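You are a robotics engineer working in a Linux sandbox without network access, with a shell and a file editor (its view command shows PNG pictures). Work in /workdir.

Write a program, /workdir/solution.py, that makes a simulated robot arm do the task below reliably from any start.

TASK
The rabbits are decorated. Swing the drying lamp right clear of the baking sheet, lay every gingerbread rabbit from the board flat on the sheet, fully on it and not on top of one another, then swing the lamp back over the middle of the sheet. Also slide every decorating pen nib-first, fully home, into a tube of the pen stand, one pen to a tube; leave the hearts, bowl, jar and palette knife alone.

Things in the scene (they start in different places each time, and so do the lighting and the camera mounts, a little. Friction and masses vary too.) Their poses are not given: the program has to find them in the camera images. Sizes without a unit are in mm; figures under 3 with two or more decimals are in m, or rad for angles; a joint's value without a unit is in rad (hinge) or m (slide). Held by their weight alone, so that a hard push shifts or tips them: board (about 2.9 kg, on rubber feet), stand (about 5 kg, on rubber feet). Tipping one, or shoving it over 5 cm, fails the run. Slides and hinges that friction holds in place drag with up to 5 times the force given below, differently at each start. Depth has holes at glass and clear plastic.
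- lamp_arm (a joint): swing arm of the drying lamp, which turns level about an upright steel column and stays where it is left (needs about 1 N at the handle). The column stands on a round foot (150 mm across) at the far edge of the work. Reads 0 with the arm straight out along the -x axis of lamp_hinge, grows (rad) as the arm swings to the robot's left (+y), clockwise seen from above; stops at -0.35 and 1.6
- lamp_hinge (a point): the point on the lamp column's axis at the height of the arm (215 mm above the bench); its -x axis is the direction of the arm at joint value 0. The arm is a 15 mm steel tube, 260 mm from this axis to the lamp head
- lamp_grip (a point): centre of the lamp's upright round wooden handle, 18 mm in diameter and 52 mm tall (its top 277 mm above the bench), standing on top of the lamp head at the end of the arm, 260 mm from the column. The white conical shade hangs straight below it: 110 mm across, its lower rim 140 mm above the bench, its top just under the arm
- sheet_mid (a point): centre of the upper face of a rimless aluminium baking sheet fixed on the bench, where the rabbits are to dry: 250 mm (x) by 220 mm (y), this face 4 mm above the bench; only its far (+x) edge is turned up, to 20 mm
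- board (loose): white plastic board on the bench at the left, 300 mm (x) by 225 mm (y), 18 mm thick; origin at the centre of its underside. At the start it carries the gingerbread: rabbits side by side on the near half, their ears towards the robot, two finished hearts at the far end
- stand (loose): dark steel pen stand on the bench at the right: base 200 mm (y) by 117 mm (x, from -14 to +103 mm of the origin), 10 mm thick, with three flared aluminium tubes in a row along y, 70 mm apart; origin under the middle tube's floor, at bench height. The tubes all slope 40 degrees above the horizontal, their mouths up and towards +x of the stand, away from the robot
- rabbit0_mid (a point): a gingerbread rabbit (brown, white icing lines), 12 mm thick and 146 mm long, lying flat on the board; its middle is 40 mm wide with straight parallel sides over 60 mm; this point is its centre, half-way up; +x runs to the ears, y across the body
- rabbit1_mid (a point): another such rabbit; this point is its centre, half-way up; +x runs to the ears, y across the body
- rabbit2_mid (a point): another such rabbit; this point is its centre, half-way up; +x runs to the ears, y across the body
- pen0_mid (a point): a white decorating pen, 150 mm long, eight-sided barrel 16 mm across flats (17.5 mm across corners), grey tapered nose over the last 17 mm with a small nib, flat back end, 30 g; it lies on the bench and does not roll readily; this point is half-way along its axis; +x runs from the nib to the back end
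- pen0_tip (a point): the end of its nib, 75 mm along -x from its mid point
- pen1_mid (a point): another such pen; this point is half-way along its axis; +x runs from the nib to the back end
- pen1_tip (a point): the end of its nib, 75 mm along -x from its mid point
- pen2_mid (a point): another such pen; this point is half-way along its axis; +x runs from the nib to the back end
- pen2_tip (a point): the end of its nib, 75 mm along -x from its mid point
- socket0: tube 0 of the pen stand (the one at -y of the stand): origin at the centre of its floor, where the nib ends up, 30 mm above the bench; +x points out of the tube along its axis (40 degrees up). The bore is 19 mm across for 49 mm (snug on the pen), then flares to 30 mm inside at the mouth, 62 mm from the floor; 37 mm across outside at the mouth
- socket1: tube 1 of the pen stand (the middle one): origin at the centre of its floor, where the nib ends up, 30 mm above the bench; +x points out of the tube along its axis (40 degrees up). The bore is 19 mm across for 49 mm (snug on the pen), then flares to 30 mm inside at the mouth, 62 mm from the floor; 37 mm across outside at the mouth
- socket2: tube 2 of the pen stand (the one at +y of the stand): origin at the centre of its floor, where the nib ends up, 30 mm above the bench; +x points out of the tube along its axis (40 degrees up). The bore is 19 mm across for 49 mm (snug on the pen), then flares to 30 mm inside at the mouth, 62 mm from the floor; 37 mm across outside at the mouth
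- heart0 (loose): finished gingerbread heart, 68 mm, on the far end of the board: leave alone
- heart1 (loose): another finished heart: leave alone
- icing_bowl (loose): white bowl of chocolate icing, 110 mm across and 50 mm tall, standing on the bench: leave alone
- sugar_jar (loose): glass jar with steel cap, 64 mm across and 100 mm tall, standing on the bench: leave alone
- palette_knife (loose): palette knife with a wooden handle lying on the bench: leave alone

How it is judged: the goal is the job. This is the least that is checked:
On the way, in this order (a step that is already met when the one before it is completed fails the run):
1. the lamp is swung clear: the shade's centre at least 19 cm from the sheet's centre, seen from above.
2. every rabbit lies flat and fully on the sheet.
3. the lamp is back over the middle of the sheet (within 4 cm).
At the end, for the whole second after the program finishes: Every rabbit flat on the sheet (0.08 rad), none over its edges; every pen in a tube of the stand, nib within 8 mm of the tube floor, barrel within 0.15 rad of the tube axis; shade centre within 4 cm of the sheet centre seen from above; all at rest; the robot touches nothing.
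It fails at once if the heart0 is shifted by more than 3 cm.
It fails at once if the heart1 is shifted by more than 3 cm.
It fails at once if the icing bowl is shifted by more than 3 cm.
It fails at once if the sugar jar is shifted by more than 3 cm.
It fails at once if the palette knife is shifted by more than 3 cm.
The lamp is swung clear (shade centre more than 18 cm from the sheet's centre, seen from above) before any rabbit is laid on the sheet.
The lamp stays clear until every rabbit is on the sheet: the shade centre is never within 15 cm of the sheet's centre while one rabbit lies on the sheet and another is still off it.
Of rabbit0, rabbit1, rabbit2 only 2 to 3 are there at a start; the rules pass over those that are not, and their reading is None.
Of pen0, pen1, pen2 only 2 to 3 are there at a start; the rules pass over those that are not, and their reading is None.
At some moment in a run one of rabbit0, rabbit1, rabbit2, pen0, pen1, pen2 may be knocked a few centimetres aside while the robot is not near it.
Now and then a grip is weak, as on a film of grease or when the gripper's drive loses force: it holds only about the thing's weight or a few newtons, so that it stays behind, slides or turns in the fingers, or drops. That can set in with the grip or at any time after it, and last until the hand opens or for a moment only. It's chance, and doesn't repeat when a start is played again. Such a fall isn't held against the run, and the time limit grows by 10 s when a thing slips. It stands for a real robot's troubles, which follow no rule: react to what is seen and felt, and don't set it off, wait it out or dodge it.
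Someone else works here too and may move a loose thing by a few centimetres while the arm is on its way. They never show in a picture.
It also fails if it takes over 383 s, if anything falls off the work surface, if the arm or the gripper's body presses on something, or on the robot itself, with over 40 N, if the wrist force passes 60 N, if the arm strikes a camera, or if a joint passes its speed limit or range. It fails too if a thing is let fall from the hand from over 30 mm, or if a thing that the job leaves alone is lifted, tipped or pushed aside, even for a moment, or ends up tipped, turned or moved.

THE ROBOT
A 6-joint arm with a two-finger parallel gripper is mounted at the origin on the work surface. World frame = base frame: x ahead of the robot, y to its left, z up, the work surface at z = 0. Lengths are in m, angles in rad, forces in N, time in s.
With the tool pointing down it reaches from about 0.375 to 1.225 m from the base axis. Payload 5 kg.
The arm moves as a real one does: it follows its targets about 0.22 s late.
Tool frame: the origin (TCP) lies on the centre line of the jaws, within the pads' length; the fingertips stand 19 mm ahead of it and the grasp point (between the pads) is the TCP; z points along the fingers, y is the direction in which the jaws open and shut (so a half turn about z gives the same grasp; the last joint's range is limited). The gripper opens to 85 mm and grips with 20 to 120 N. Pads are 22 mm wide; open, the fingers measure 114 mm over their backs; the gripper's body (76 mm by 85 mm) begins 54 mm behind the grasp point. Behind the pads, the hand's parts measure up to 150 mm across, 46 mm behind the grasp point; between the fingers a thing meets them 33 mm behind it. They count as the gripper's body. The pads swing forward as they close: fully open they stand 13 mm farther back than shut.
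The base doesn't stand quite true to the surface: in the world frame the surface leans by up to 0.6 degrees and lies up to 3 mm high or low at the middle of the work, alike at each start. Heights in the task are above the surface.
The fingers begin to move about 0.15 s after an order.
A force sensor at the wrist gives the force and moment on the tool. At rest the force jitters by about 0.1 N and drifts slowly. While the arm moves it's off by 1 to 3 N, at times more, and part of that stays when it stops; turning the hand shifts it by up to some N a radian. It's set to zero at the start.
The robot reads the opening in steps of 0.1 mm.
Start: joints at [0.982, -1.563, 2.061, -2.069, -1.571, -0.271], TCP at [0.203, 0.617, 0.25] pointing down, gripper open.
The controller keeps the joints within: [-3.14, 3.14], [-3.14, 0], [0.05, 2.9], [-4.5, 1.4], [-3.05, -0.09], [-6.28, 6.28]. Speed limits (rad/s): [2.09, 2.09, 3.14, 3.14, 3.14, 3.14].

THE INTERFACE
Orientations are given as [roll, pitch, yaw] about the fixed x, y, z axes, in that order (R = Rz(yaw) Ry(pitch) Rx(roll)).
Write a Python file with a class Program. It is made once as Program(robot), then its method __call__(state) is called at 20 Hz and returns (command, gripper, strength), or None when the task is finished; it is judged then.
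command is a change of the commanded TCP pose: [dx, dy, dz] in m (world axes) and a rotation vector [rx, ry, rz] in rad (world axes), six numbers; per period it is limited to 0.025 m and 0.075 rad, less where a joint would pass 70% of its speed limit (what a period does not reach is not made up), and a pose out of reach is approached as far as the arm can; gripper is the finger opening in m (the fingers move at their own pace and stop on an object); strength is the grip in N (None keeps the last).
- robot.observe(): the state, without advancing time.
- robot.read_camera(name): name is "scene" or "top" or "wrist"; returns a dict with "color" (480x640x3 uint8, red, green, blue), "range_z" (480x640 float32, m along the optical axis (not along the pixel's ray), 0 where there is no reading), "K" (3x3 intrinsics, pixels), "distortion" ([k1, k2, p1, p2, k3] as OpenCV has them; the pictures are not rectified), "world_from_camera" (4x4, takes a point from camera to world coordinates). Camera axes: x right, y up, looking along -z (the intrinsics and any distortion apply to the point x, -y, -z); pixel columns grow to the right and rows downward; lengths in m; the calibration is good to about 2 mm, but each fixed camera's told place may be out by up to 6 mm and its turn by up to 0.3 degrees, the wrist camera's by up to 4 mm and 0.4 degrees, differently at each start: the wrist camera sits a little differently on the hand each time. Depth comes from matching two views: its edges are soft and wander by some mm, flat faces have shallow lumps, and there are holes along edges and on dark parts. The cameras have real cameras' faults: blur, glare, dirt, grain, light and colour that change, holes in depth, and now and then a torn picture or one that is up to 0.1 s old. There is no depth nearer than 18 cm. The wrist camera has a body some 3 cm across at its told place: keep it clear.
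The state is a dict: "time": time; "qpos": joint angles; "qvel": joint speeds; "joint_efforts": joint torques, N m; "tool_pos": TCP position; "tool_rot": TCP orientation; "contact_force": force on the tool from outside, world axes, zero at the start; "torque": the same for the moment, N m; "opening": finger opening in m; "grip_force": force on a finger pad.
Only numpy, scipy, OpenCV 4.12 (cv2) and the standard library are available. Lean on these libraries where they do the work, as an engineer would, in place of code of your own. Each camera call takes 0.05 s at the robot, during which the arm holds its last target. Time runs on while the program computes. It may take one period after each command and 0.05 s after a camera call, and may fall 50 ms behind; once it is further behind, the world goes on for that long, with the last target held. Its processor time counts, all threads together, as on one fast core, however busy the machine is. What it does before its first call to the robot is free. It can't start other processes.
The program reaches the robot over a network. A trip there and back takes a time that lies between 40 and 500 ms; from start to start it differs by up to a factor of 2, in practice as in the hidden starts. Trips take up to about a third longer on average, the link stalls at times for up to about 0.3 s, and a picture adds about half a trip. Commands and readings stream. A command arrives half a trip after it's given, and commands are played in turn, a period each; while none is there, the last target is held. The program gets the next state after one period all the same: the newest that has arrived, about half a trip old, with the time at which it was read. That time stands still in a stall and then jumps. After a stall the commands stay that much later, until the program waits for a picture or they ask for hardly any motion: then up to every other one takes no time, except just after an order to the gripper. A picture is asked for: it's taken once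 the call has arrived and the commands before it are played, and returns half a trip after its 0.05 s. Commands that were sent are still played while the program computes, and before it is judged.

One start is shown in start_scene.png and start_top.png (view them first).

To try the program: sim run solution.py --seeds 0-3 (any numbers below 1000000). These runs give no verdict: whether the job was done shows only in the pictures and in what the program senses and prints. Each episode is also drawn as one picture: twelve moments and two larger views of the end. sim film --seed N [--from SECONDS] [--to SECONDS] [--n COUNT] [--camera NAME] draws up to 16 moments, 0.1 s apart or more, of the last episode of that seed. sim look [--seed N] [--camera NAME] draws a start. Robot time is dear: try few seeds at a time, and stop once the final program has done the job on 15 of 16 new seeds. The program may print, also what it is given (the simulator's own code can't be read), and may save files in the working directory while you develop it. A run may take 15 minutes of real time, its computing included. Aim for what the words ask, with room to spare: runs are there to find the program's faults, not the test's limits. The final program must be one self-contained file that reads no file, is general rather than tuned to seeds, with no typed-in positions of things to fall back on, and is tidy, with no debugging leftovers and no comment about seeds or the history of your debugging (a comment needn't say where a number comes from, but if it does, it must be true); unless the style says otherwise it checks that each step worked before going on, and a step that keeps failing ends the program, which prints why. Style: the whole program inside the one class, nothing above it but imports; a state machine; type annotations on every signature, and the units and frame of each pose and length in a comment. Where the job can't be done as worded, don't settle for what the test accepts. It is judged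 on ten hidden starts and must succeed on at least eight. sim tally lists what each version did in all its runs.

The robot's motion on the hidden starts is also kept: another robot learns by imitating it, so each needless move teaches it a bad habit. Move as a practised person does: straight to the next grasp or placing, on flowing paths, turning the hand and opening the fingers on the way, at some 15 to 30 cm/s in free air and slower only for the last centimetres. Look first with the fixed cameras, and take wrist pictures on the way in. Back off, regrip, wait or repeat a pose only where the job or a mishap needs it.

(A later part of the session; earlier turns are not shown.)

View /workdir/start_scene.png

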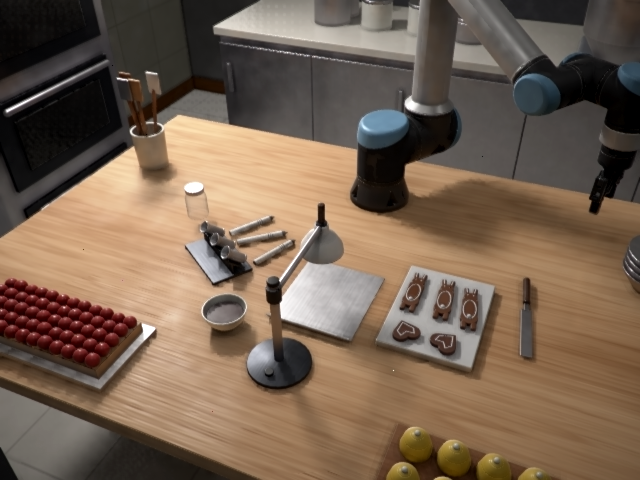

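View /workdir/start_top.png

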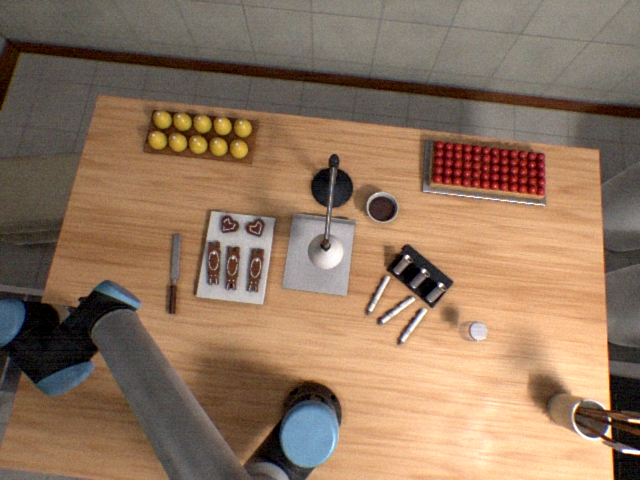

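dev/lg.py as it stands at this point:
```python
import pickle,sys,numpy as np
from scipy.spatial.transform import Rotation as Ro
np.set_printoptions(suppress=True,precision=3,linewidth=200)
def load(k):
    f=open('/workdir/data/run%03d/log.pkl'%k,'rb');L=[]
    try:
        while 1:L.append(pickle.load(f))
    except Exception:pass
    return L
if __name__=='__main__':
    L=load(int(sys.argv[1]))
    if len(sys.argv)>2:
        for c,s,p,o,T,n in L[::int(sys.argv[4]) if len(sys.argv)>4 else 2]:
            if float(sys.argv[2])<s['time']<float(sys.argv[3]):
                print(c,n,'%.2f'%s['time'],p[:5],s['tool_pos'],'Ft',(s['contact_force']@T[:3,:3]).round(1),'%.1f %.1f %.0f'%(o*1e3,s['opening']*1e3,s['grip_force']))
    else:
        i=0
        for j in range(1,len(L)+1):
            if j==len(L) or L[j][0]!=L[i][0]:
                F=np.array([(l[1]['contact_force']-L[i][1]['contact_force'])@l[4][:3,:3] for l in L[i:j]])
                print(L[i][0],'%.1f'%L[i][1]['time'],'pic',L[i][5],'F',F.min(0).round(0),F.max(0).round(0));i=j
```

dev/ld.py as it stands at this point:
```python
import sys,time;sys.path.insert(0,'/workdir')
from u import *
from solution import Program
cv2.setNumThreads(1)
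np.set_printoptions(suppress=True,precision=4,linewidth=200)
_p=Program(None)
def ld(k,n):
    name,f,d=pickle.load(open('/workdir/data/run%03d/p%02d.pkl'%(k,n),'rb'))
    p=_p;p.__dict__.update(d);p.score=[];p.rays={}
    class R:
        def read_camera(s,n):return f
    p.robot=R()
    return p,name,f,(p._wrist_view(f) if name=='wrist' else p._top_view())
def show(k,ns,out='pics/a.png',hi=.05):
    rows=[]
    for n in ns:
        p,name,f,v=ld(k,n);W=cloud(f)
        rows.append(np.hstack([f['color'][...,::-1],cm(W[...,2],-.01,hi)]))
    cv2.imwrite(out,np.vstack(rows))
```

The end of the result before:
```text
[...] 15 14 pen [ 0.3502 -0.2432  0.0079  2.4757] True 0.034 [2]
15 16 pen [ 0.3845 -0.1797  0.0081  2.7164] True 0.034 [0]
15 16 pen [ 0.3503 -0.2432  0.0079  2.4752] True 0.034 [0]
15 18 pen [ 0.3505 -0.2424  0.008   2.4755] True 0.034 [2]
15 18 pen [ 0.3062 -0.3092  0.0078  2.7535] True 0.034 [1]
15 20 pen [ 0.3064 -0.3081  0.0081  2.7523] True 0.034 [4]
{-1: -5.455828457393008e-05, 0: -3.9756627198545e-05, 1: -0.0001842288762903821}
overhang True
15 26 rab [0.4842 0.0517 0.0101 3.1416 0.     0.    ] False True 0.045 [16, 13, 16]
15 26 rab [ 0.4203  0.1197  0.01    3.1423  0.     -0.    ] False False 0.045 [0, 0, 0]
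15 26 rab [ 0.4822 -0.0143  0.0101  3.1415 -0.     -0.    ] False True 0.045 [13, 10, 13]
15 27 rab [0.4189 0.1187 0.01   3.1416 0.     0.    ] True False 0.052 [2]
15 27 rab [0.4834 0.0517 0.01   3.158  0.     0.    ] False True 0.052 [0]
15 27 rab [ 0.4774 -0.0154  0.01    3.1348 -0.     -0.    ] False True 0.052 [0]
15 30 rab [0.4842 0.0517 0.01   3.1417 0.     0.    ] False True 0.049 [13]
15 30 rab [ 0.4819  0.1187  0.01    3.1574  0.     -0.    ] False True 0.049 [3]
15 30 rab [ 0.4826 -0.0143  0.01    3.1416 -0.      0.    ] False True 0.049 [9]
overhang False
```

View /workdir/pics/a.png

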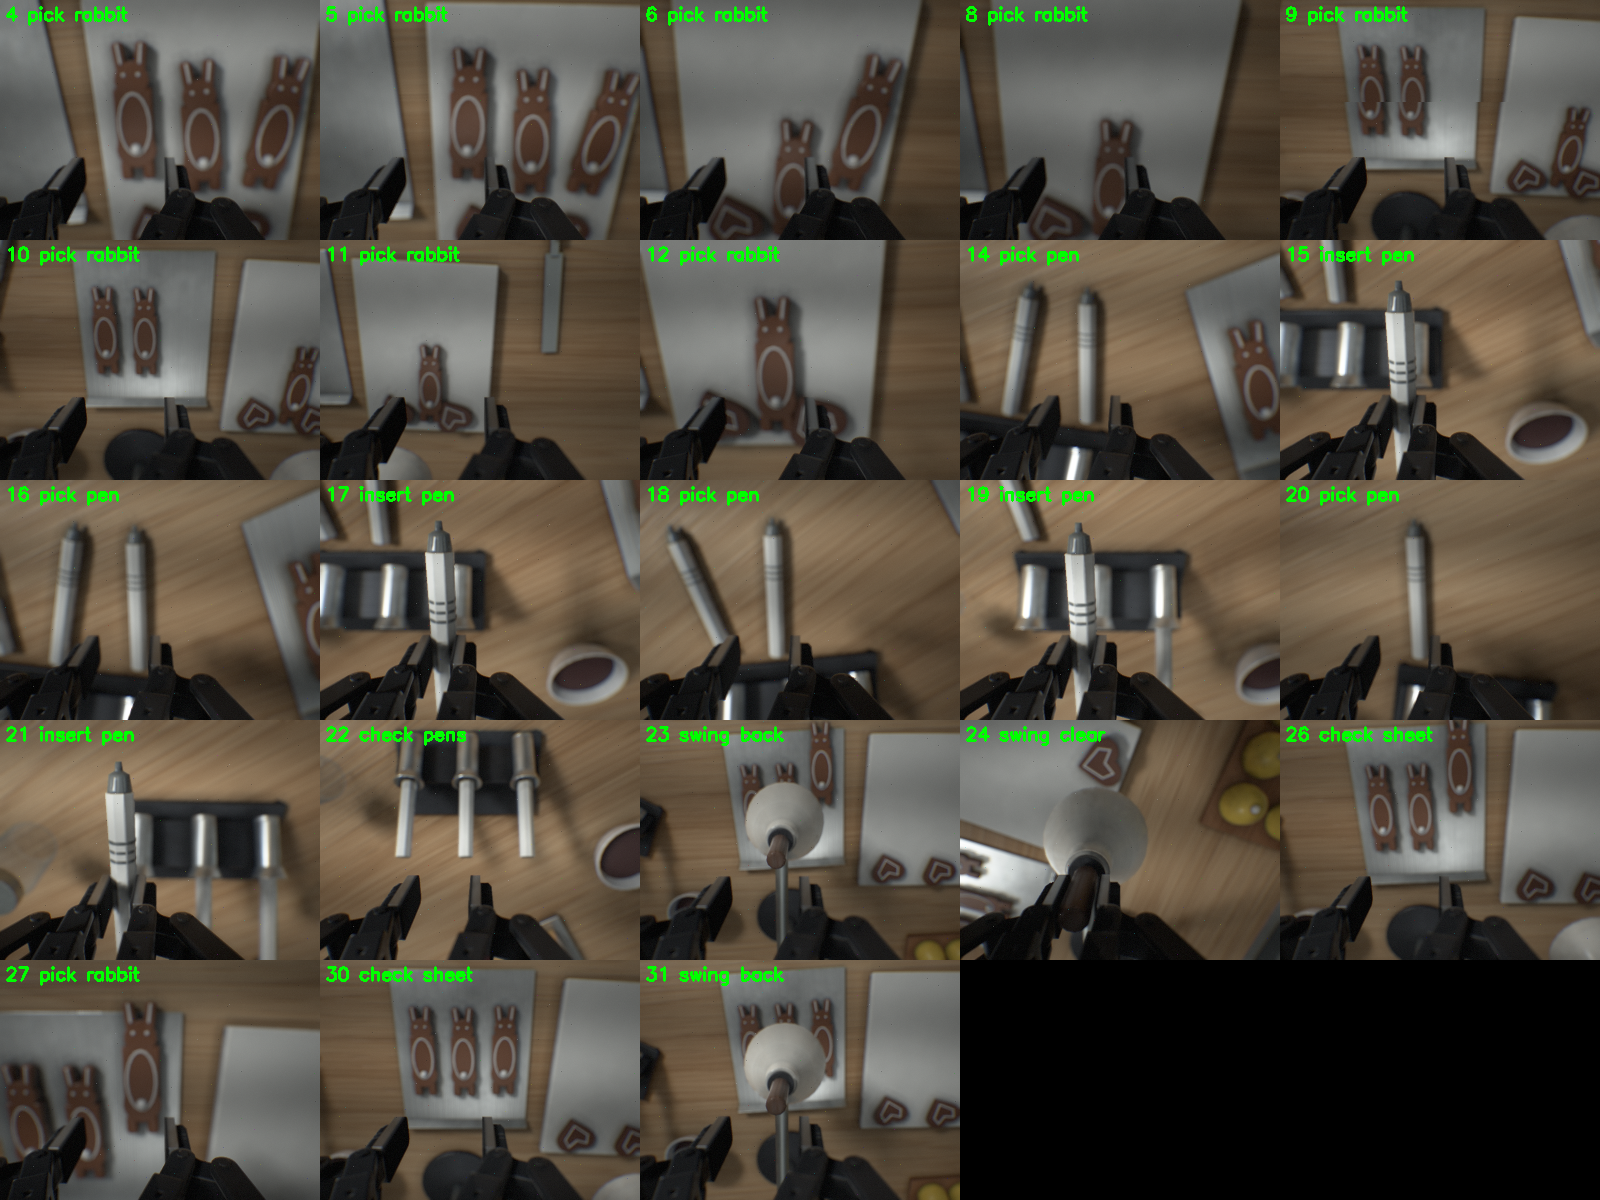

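```bash
cd /workdir; python3 dev/lg.py 15 25 27.6 2; python3 - <<'E'
import sys,glob;sys.path.insert(0,'dev')
from ld import *
for k in range(2,16):
    if k==4:continue
    p,name,f,v=ld(k,3);p0,_,_,_=ld(k,2);print(k,round(p._lamp_angle(p.handle)-p._lamp_angle(p.sheet),2),round(p._lamp_angle(p.sheet)-np.pi,3),p.sheet,round(p._gap(p.sheet,p.hinge),3))
for n in (7,8):
    p,name,f,v=ld(15,n);print(name,p.hold,p.picked,p.rabbits,p.sheet_changed)
E
```

```text
lay rabbit 8 25.10 [0.495 0.231 0.085 3.034 0.   ] [0.506 0.359 0.082] Ft [ 0.3 -0.5 -0.9] 0.0 38.9 23
lay rabbit 8 25.20 [0.493 0.204 0.085 3.051 0.   ] [0.505 0.338 0.084] Ft [-2.8  1.6  1.6] 0.0 38.9 23
lay rabbit 8 25.29 [0.491 0.176 0.085 3.067 0.   ] [0.503 0.315 0.084] Ft [-2.9 -1.4  0.2] 0.0 38.9 23
lay rabbit 8 25.38 [0.489 0.149 0.085 3.084 0.   ] [0.501 0.291 0.085] Ft [-3.6 -0.5  0.6] 0.0 38.9 23
lay rabbit 8 25.49 [0.487 0.121 0.085 3.1   0.   ] [0.499 0.262 0.085] Ft [-0.1 -2.8 -1.8] 0.0 38.9 23
lay rabbit 8 25.60 [0.484 0.095 0.085 3.116 0.   ] [0.497 0.232 0.084] Ft [-3.2 -1.2 -1.1] 0.0 38.9 23
lay rabbit 8 25.69 [0.483 0.074 0.085 3.128 0.   ] [0.495 0.207 0.084] Ft [-1.7  0.9 -0.6] 0.0 38.9 23
lay rabbit 8 25.77 [0.482 0.059 0.079 3.138 0.   ] [0.493 0.184 0.084] Ft [-1.8 -1.   0.8] 0.0 38.9 23
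lay rabbit 8 25.89 [0.481 0.053 0.064 3.141 0.   ] [0.491 0.152 0.084] Ft [-0.1  1.1  1.4] 0.0 38.9 23
lay rabbit 8 26.00 [0.481 0.053 0.052 3.141 0.   ] [0.488 0.123 0.084] Ft [-2.5 -1.5  1.7] 0.0 38.9 23
lay rabbit 8 26.10 [0.481 0.053 0.04  3.141 0.   ] [0.486 0.099 0.084] Ft [-3.8 -1.3  2.2] 0.0 38.9 23
lay rabbit 8 26.20 [0.481 0.053 0.032 3.141 0.   ] [0.485 0.079 0.082] Ft [-3.6 -1.7 -1.5] 0.0 38.9 23
lay rabbit 8 26.29 [0.481 0.053 0.028 3.141 0.   ] [0.483 0.066 0.075] Ft [-2.3 -0.6 -1.4] 0.0 38.9 23
lay rabbit 8 26.39 [0.481 0.053 0.026 3.141 0.   ] [0.482 0.058 0.065] Ft [-0.1 -0.4  1.5] 0.0 38.9 23
lay rabbit 8 26.49 [0.481 0.053 0.026 3.141 0.   ] [0.482 0.054 0.053] Ft [-1.3 -0.6  0.3] 0.0 38.9 23
lay rabbit 8 26.58 [0.481 0.053 0.026 3.141 0.   ] [0.482 0.053 0.043] Ft [-2.1 -1.  -0. ] 49.0 38.9 23
lay rabbit 8 26.68 [0.481 0.053 0.026 3.141 0.   ] [0.481 0.053 0.035] Ft [-1.7 -0.4  0.1] 49.0 38.9 23
lay rabbit 8 26.77 [0.481 0.053 0.026 3.141 0.   ] [0.481 0.053 0.03 ] Ft [-2.7 -0.3 -0.8] 49.0 38.9 23
lay rabbit 8 26.89 [0.481 0.053 0.026 3.141 0.   ] [0.483 0.052 0.028] Ft [  1.1   2.4 -35.2] 49.0 38.9 29
pick rabbit 8 26.99 [0.481 0.053 0.027 3.141 0.   ] [0.483 0.052 0.026] Ft [-2.3 -0.7  0.4] 49.0 43.6 0
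pick rabbit 8 27.09 [0.481 0.053 0.034 3.141 0.   ] [0.481 0.053 0.025] Ft [-2.2 -0.6 -0.1] 49.0 49.0 0
pick rabbit 8 27.20 [0.481 0.053 0.047 3.141 0.   ] [0.481 0.053 0.025] Ft [-1.7 -0.5 -0.1] 49.0 49.0 0
pick rabbit 8 27.29 [0.481 0.053 0.067 3.141 0.   ] [0.481 0.053 0.025] Ft [-1.9 -0.4 -0.1] 49.0 49.0 0
pick rabbit 8 27.40 [0.482 0.058 0.088 3.142 0.   ] [0.481 0.053 0.025] Ft [-2.1 -0.8  0.2] 49.0 49.0 0
pick rabbit 8 27.50 [0.483 0.073 0.103 3.143 0.   ] [0.481 0.053 0.027] Ft [-1.6 -0.3  0.4] 52.0 49.0 0
2 -0.15 0.032 [0. 0. 0.] 0.752
3 0.1 0.059 [0. 0. 0.] 0.756
5 0.24 0.031 [0. 0. 0.] 0.74
6 -0.17 0.034 [0. 0. 0.] 0.778
7 -0.34 0.032 [0. 0. 0.] 0.761
8 0.24 0.031 [0. 0. 0.] 0.74
9 0.21 0.048 [0. 0. 0.] 0.775
10 0.05 0.049 [0. 0. 0.] 0.765
11 -0.15 0.03 [0. 0. 0.] 0.78
12 -0.25 0.044 [0. 0. 0.] 0.751
13 -0.07 0.031 [0. 0. 0.] 0.778
14 0.1 0.035 [0. 0. 0.] 0.737
15 0.0 0.057 [0. 0. 0.] 0.746
top [ 0.     -0.      0.0154] [ 0.4815  0.2425  0.0243  3.0755 -0.     -0.    ] [array([0.5062, 0.3114, 0.0243, 3.1579, 0.    , 0.    ]), array([ 0.4811, -0.0133,  0.01  ,  3.1412,  0.    ,  0.    ])] False
wrist [ 0.     -0.      0.0154] [ 0.5075  0.3881  0.0243  2.9402  0.     -0.    ] [array([0.5062, 0.3114, 0.0243, 3.1579, 0.    , 0.    ]), array([ 0.4811, -0.0133,  0.01  ,  3.1412,  0.    ,  0.    ]), array([0.4812, 0.0527, 0.01  , 3.1412, 0.    , 0.    ])] False
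```

```bash
cd /workdir; python3 dev/lg.py 15 23.7 25.1 1; python3 - <<'E'
import sys;sys.path.insert(0,'dev')
from lg import *
for c,s,p,o,T,n in load(15):
    if 26.6<s['time']<27.05:print(round(s['time'],2),s['tool_pos'].round(4).tolist(),T[2,3].round(4),(s['contact_force']@T[:3,:3]).round(1),(s['torque']@T[:3,:3]).round(2),s['opening'],s['grip_force'])
for k in range(2,16):
    if k==4:continue
    import pickle
    d=pickle.load(open('data/run%03d/p03.pkl'%k,'rb'))[2];h=d['hinge'];a=lambda q:np.arctan2(q[1]-h[1],q[0]-h[0])%(2*np.pi)
    print(k,round(a(d['sheet'])-a(d['handle']),2),round(a(d['sheet'])-np.pi,3),d['sheet'],np.linalg.norm(h-d['sheet'][:2]).round(3))
E
```

```text
pick rabbit 8 24.04 [0.508 0.388 0.04  2.94  0.   ] [0.508 0.388 0.04 ] Ft [-0.7 -1.1 -9.9] 0.0 39.3 20
pick rabbit 8 24.09 [0.508 0.388 0.04  2.94  0.   ] [0.508 0.388 0.04 ] Ft [  1.2  -2.3 -11.9] 0.0 39.3 21
lay rabbit 8 24.14 [0.508 0.388 0.041 2.94  0.   ] [0.508 0.388 0.04 ] Ft [  1.6  -2.5 -13.4] 0.0 39.3 21
lay rabbit 8 24.19 [0.508 0.388 0.043 2.94  0.   ] [0.508 0.388 0.04 ] Ft [  1.6  -2.7 -14.3] 0.0 39.3 21
lay rabbit 8 24.24 [0.508 0.388 0.047 2.94  0.   ] [0.508 0.388 0.04 ] Ft [  1.9  -2.8 -14.6] 0.0 39.3 21
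lay rabbit 8 24.29 [0.508 0.388 0.054 2.94  0.   ] [0.508 0.388 0.04 ] Ft [  1.7  -2.8 -14.9] 0.0 39.3 21
lay rabbit 8 24.34 [0.508 0.388 0.061 2.94  0.   ] [0.508 0.388 0.04 ] Ft [  1.7  -2.7 -14.8] 0.0 39.3 21
lay rabbit 8 24.38 [0.507 0.387 0.07  2.941 0.   ] [0.508 0.388 0.04 ] Ft [  2.   -3.  -15.1] 0.0 39.3 21
lay rabbit 8 24.44 [0.507 0.384 0.077 2.942 0.   ] [0.508 0.388 0.04 ] Ft [  2.   -2.9 -15.2] 0.0 39.3 21
lay rabbit 8 24.49 [0.507 0.378 0.083 2.946 0.   ] [0.508 0.388 0.04 ] Ft [  0.8  -2.4 -12.6] 0.0 39.3 21
lay rabbit 8 24.54 [0.506 0.371 0.085 2.951 0.   ] [0.508 0.388 0.041] Ft [-2.1  0.1 -0.8] 0.0 39.3 20
lay rabbit 8 24.57 [0.506 0.362 0.085 2.956 0.   ] [0.508 0.388 0.041] Ft [-1.6 -0.6  0.8] 0.0 39.3 20
lay rabbit 8 24.65 [0.505 0.352 0.085 2.962 0.   ] [0.508 0.388 0.043] Ft [-2.3 -0.7  0.3] 0.0 39.8 6
lay rabbit 8 24.69 [0.504 0.341 0.085 2.969 0.   ] [0.508 0.388 0.046] Ft [-2.7 -1.7  0.2] 0.0 39.8 4
lay rabbit 8 24.74 [0.503 0.328 0.085 2.976 0.   ] [0.508 0.388 0.05 ] Ft [-1.4 -0.2 -0.1] 0.0 38.9 23
lay rabbit 8 24.78 [0.502 0.314 0.085 2.985 0.   ] [0.508 0.388 0.055] Ft [-1.1  1.3  0.5] 0.0 38.9 23
lay rabbit 8 24.85 [0.501 0.3   0.085 2.993 0.   ] [0.508 0.386 0.063] Ft [0.2 1.7 0.4] 0.0 38.9 23
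lay rabbit 8 24.88 [0.5   0.286 0.085 3.001 0.   ] [0.508 0.385 0.067] Ft [-0.2  1.5 -0.5] 0.0 38.9 23
lay rabbit 8 24.95 [0.498 0.273 0.085 3.009 0.   ] [0.508 0.38  0.075] Ft [-1.5  1.3  0.6] 0.0 38.9 23
lay rabbit 8 24.98 [0.497 0.259 0.085 3.018 0.   ] [0.507 0.376 0.077] Ft [-1.7  0.9  1. ] 0.0 38.9 23
lay rabbit 8 25.04 [0.496 0.245 0.085 3.026 0.   ] [0.507 0.369 0.081] Ft [-1.1  0.1  0.8] 0.0 38.9 23
26.63 [0.4816, 0.053, 0.0384] 0.0247 [-2.5 -0.5 -0.5] [-0.01  0.05 -0.06] 0.038896 22.599500119686127
26.68 [0.4814, 0.0528, 0.0347] 0.0247 [-1.7 -0.4  0.1] [-0.02  0.07 -0.06] 0.038896 22.599695920944214
26.73 [0.4814, 0.0527, 0.0322] 0.0247 [-2.2 -0.1  0. ] [-0.01  0.08 -0.07] 0.038896 22.600041925907135
26.77 [0.4813, 0.0527, 0.0298] 0.0247 [-2.7 -0.3 -0.8] [-0.03  0.09 -0.08] 0.038896 22.761510908603668
26.84 [0.4821, 0.0524, 0.0282] 0.0247 [  6.    2.4 -38.6] [-1.11  2.44  0.06] 0.038896 27.816881239414215
26.89 [0.4828, 0.0523, 0.0277] 0.0247 [  1.1   2.4 -35.2] [-0.88  1.04  0.09] 0.038896 29.442038834095
26.94 [0.4831, 0.0522, 0.0272] 0.0247 [  8.5   3.3 -51.3] [-1.75  3.14 -0.34] 0.038896 31.799518167972565
26.99 [0.4825, 0.0523, 0.0263] 0.0256 [-2.3 -0.7  0.4] [-0.04  0.13 -0.07] 0.043576 0.0
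27.02 [0.4818, 0.0525, 0.0256] 0.0281 [-2.  -0.4 -0.2] [-0.03  0.14 -0.07] 0.047944 0.0
2 0.1 -0.0 [ 0.494  0.026 -0.069] 0.254
3 -0.15 0.007 [0.496 0.037 0.047] 0.262
5 -0.24 0.007 [0.478 0.022 0.034] 0.262
6 0.03 -0.073 [ 0.514  0.049 -0.01 ] 0.265
7 0.28 -0.027 [0.505 0.033 0.   ] 0.255
8 -0.24 0.004 [0.478 0.022 0.029] 0.262
9 -0.26 -0.014 [ 0.509  0.039 -0.076] 0.263
10 -0.06 0.038 [ 0.516  0.028 -0.   ] 0.249
11 0.09 -0.014 [ 0.528  0.029 -0.023] 0.246
12 0.23 0.036 [ 0.488  0.03  -0.016] 0.263
13 -0.01 -0.054 [ 0.509  0.038 -0.05 ] 0.27
14 -0.16 0.007 [ 0.496  0.028 -0.   ] 0.246
15 -0.11 -0.057 [ 0.481  0.053 -0.   ] 0.266
```

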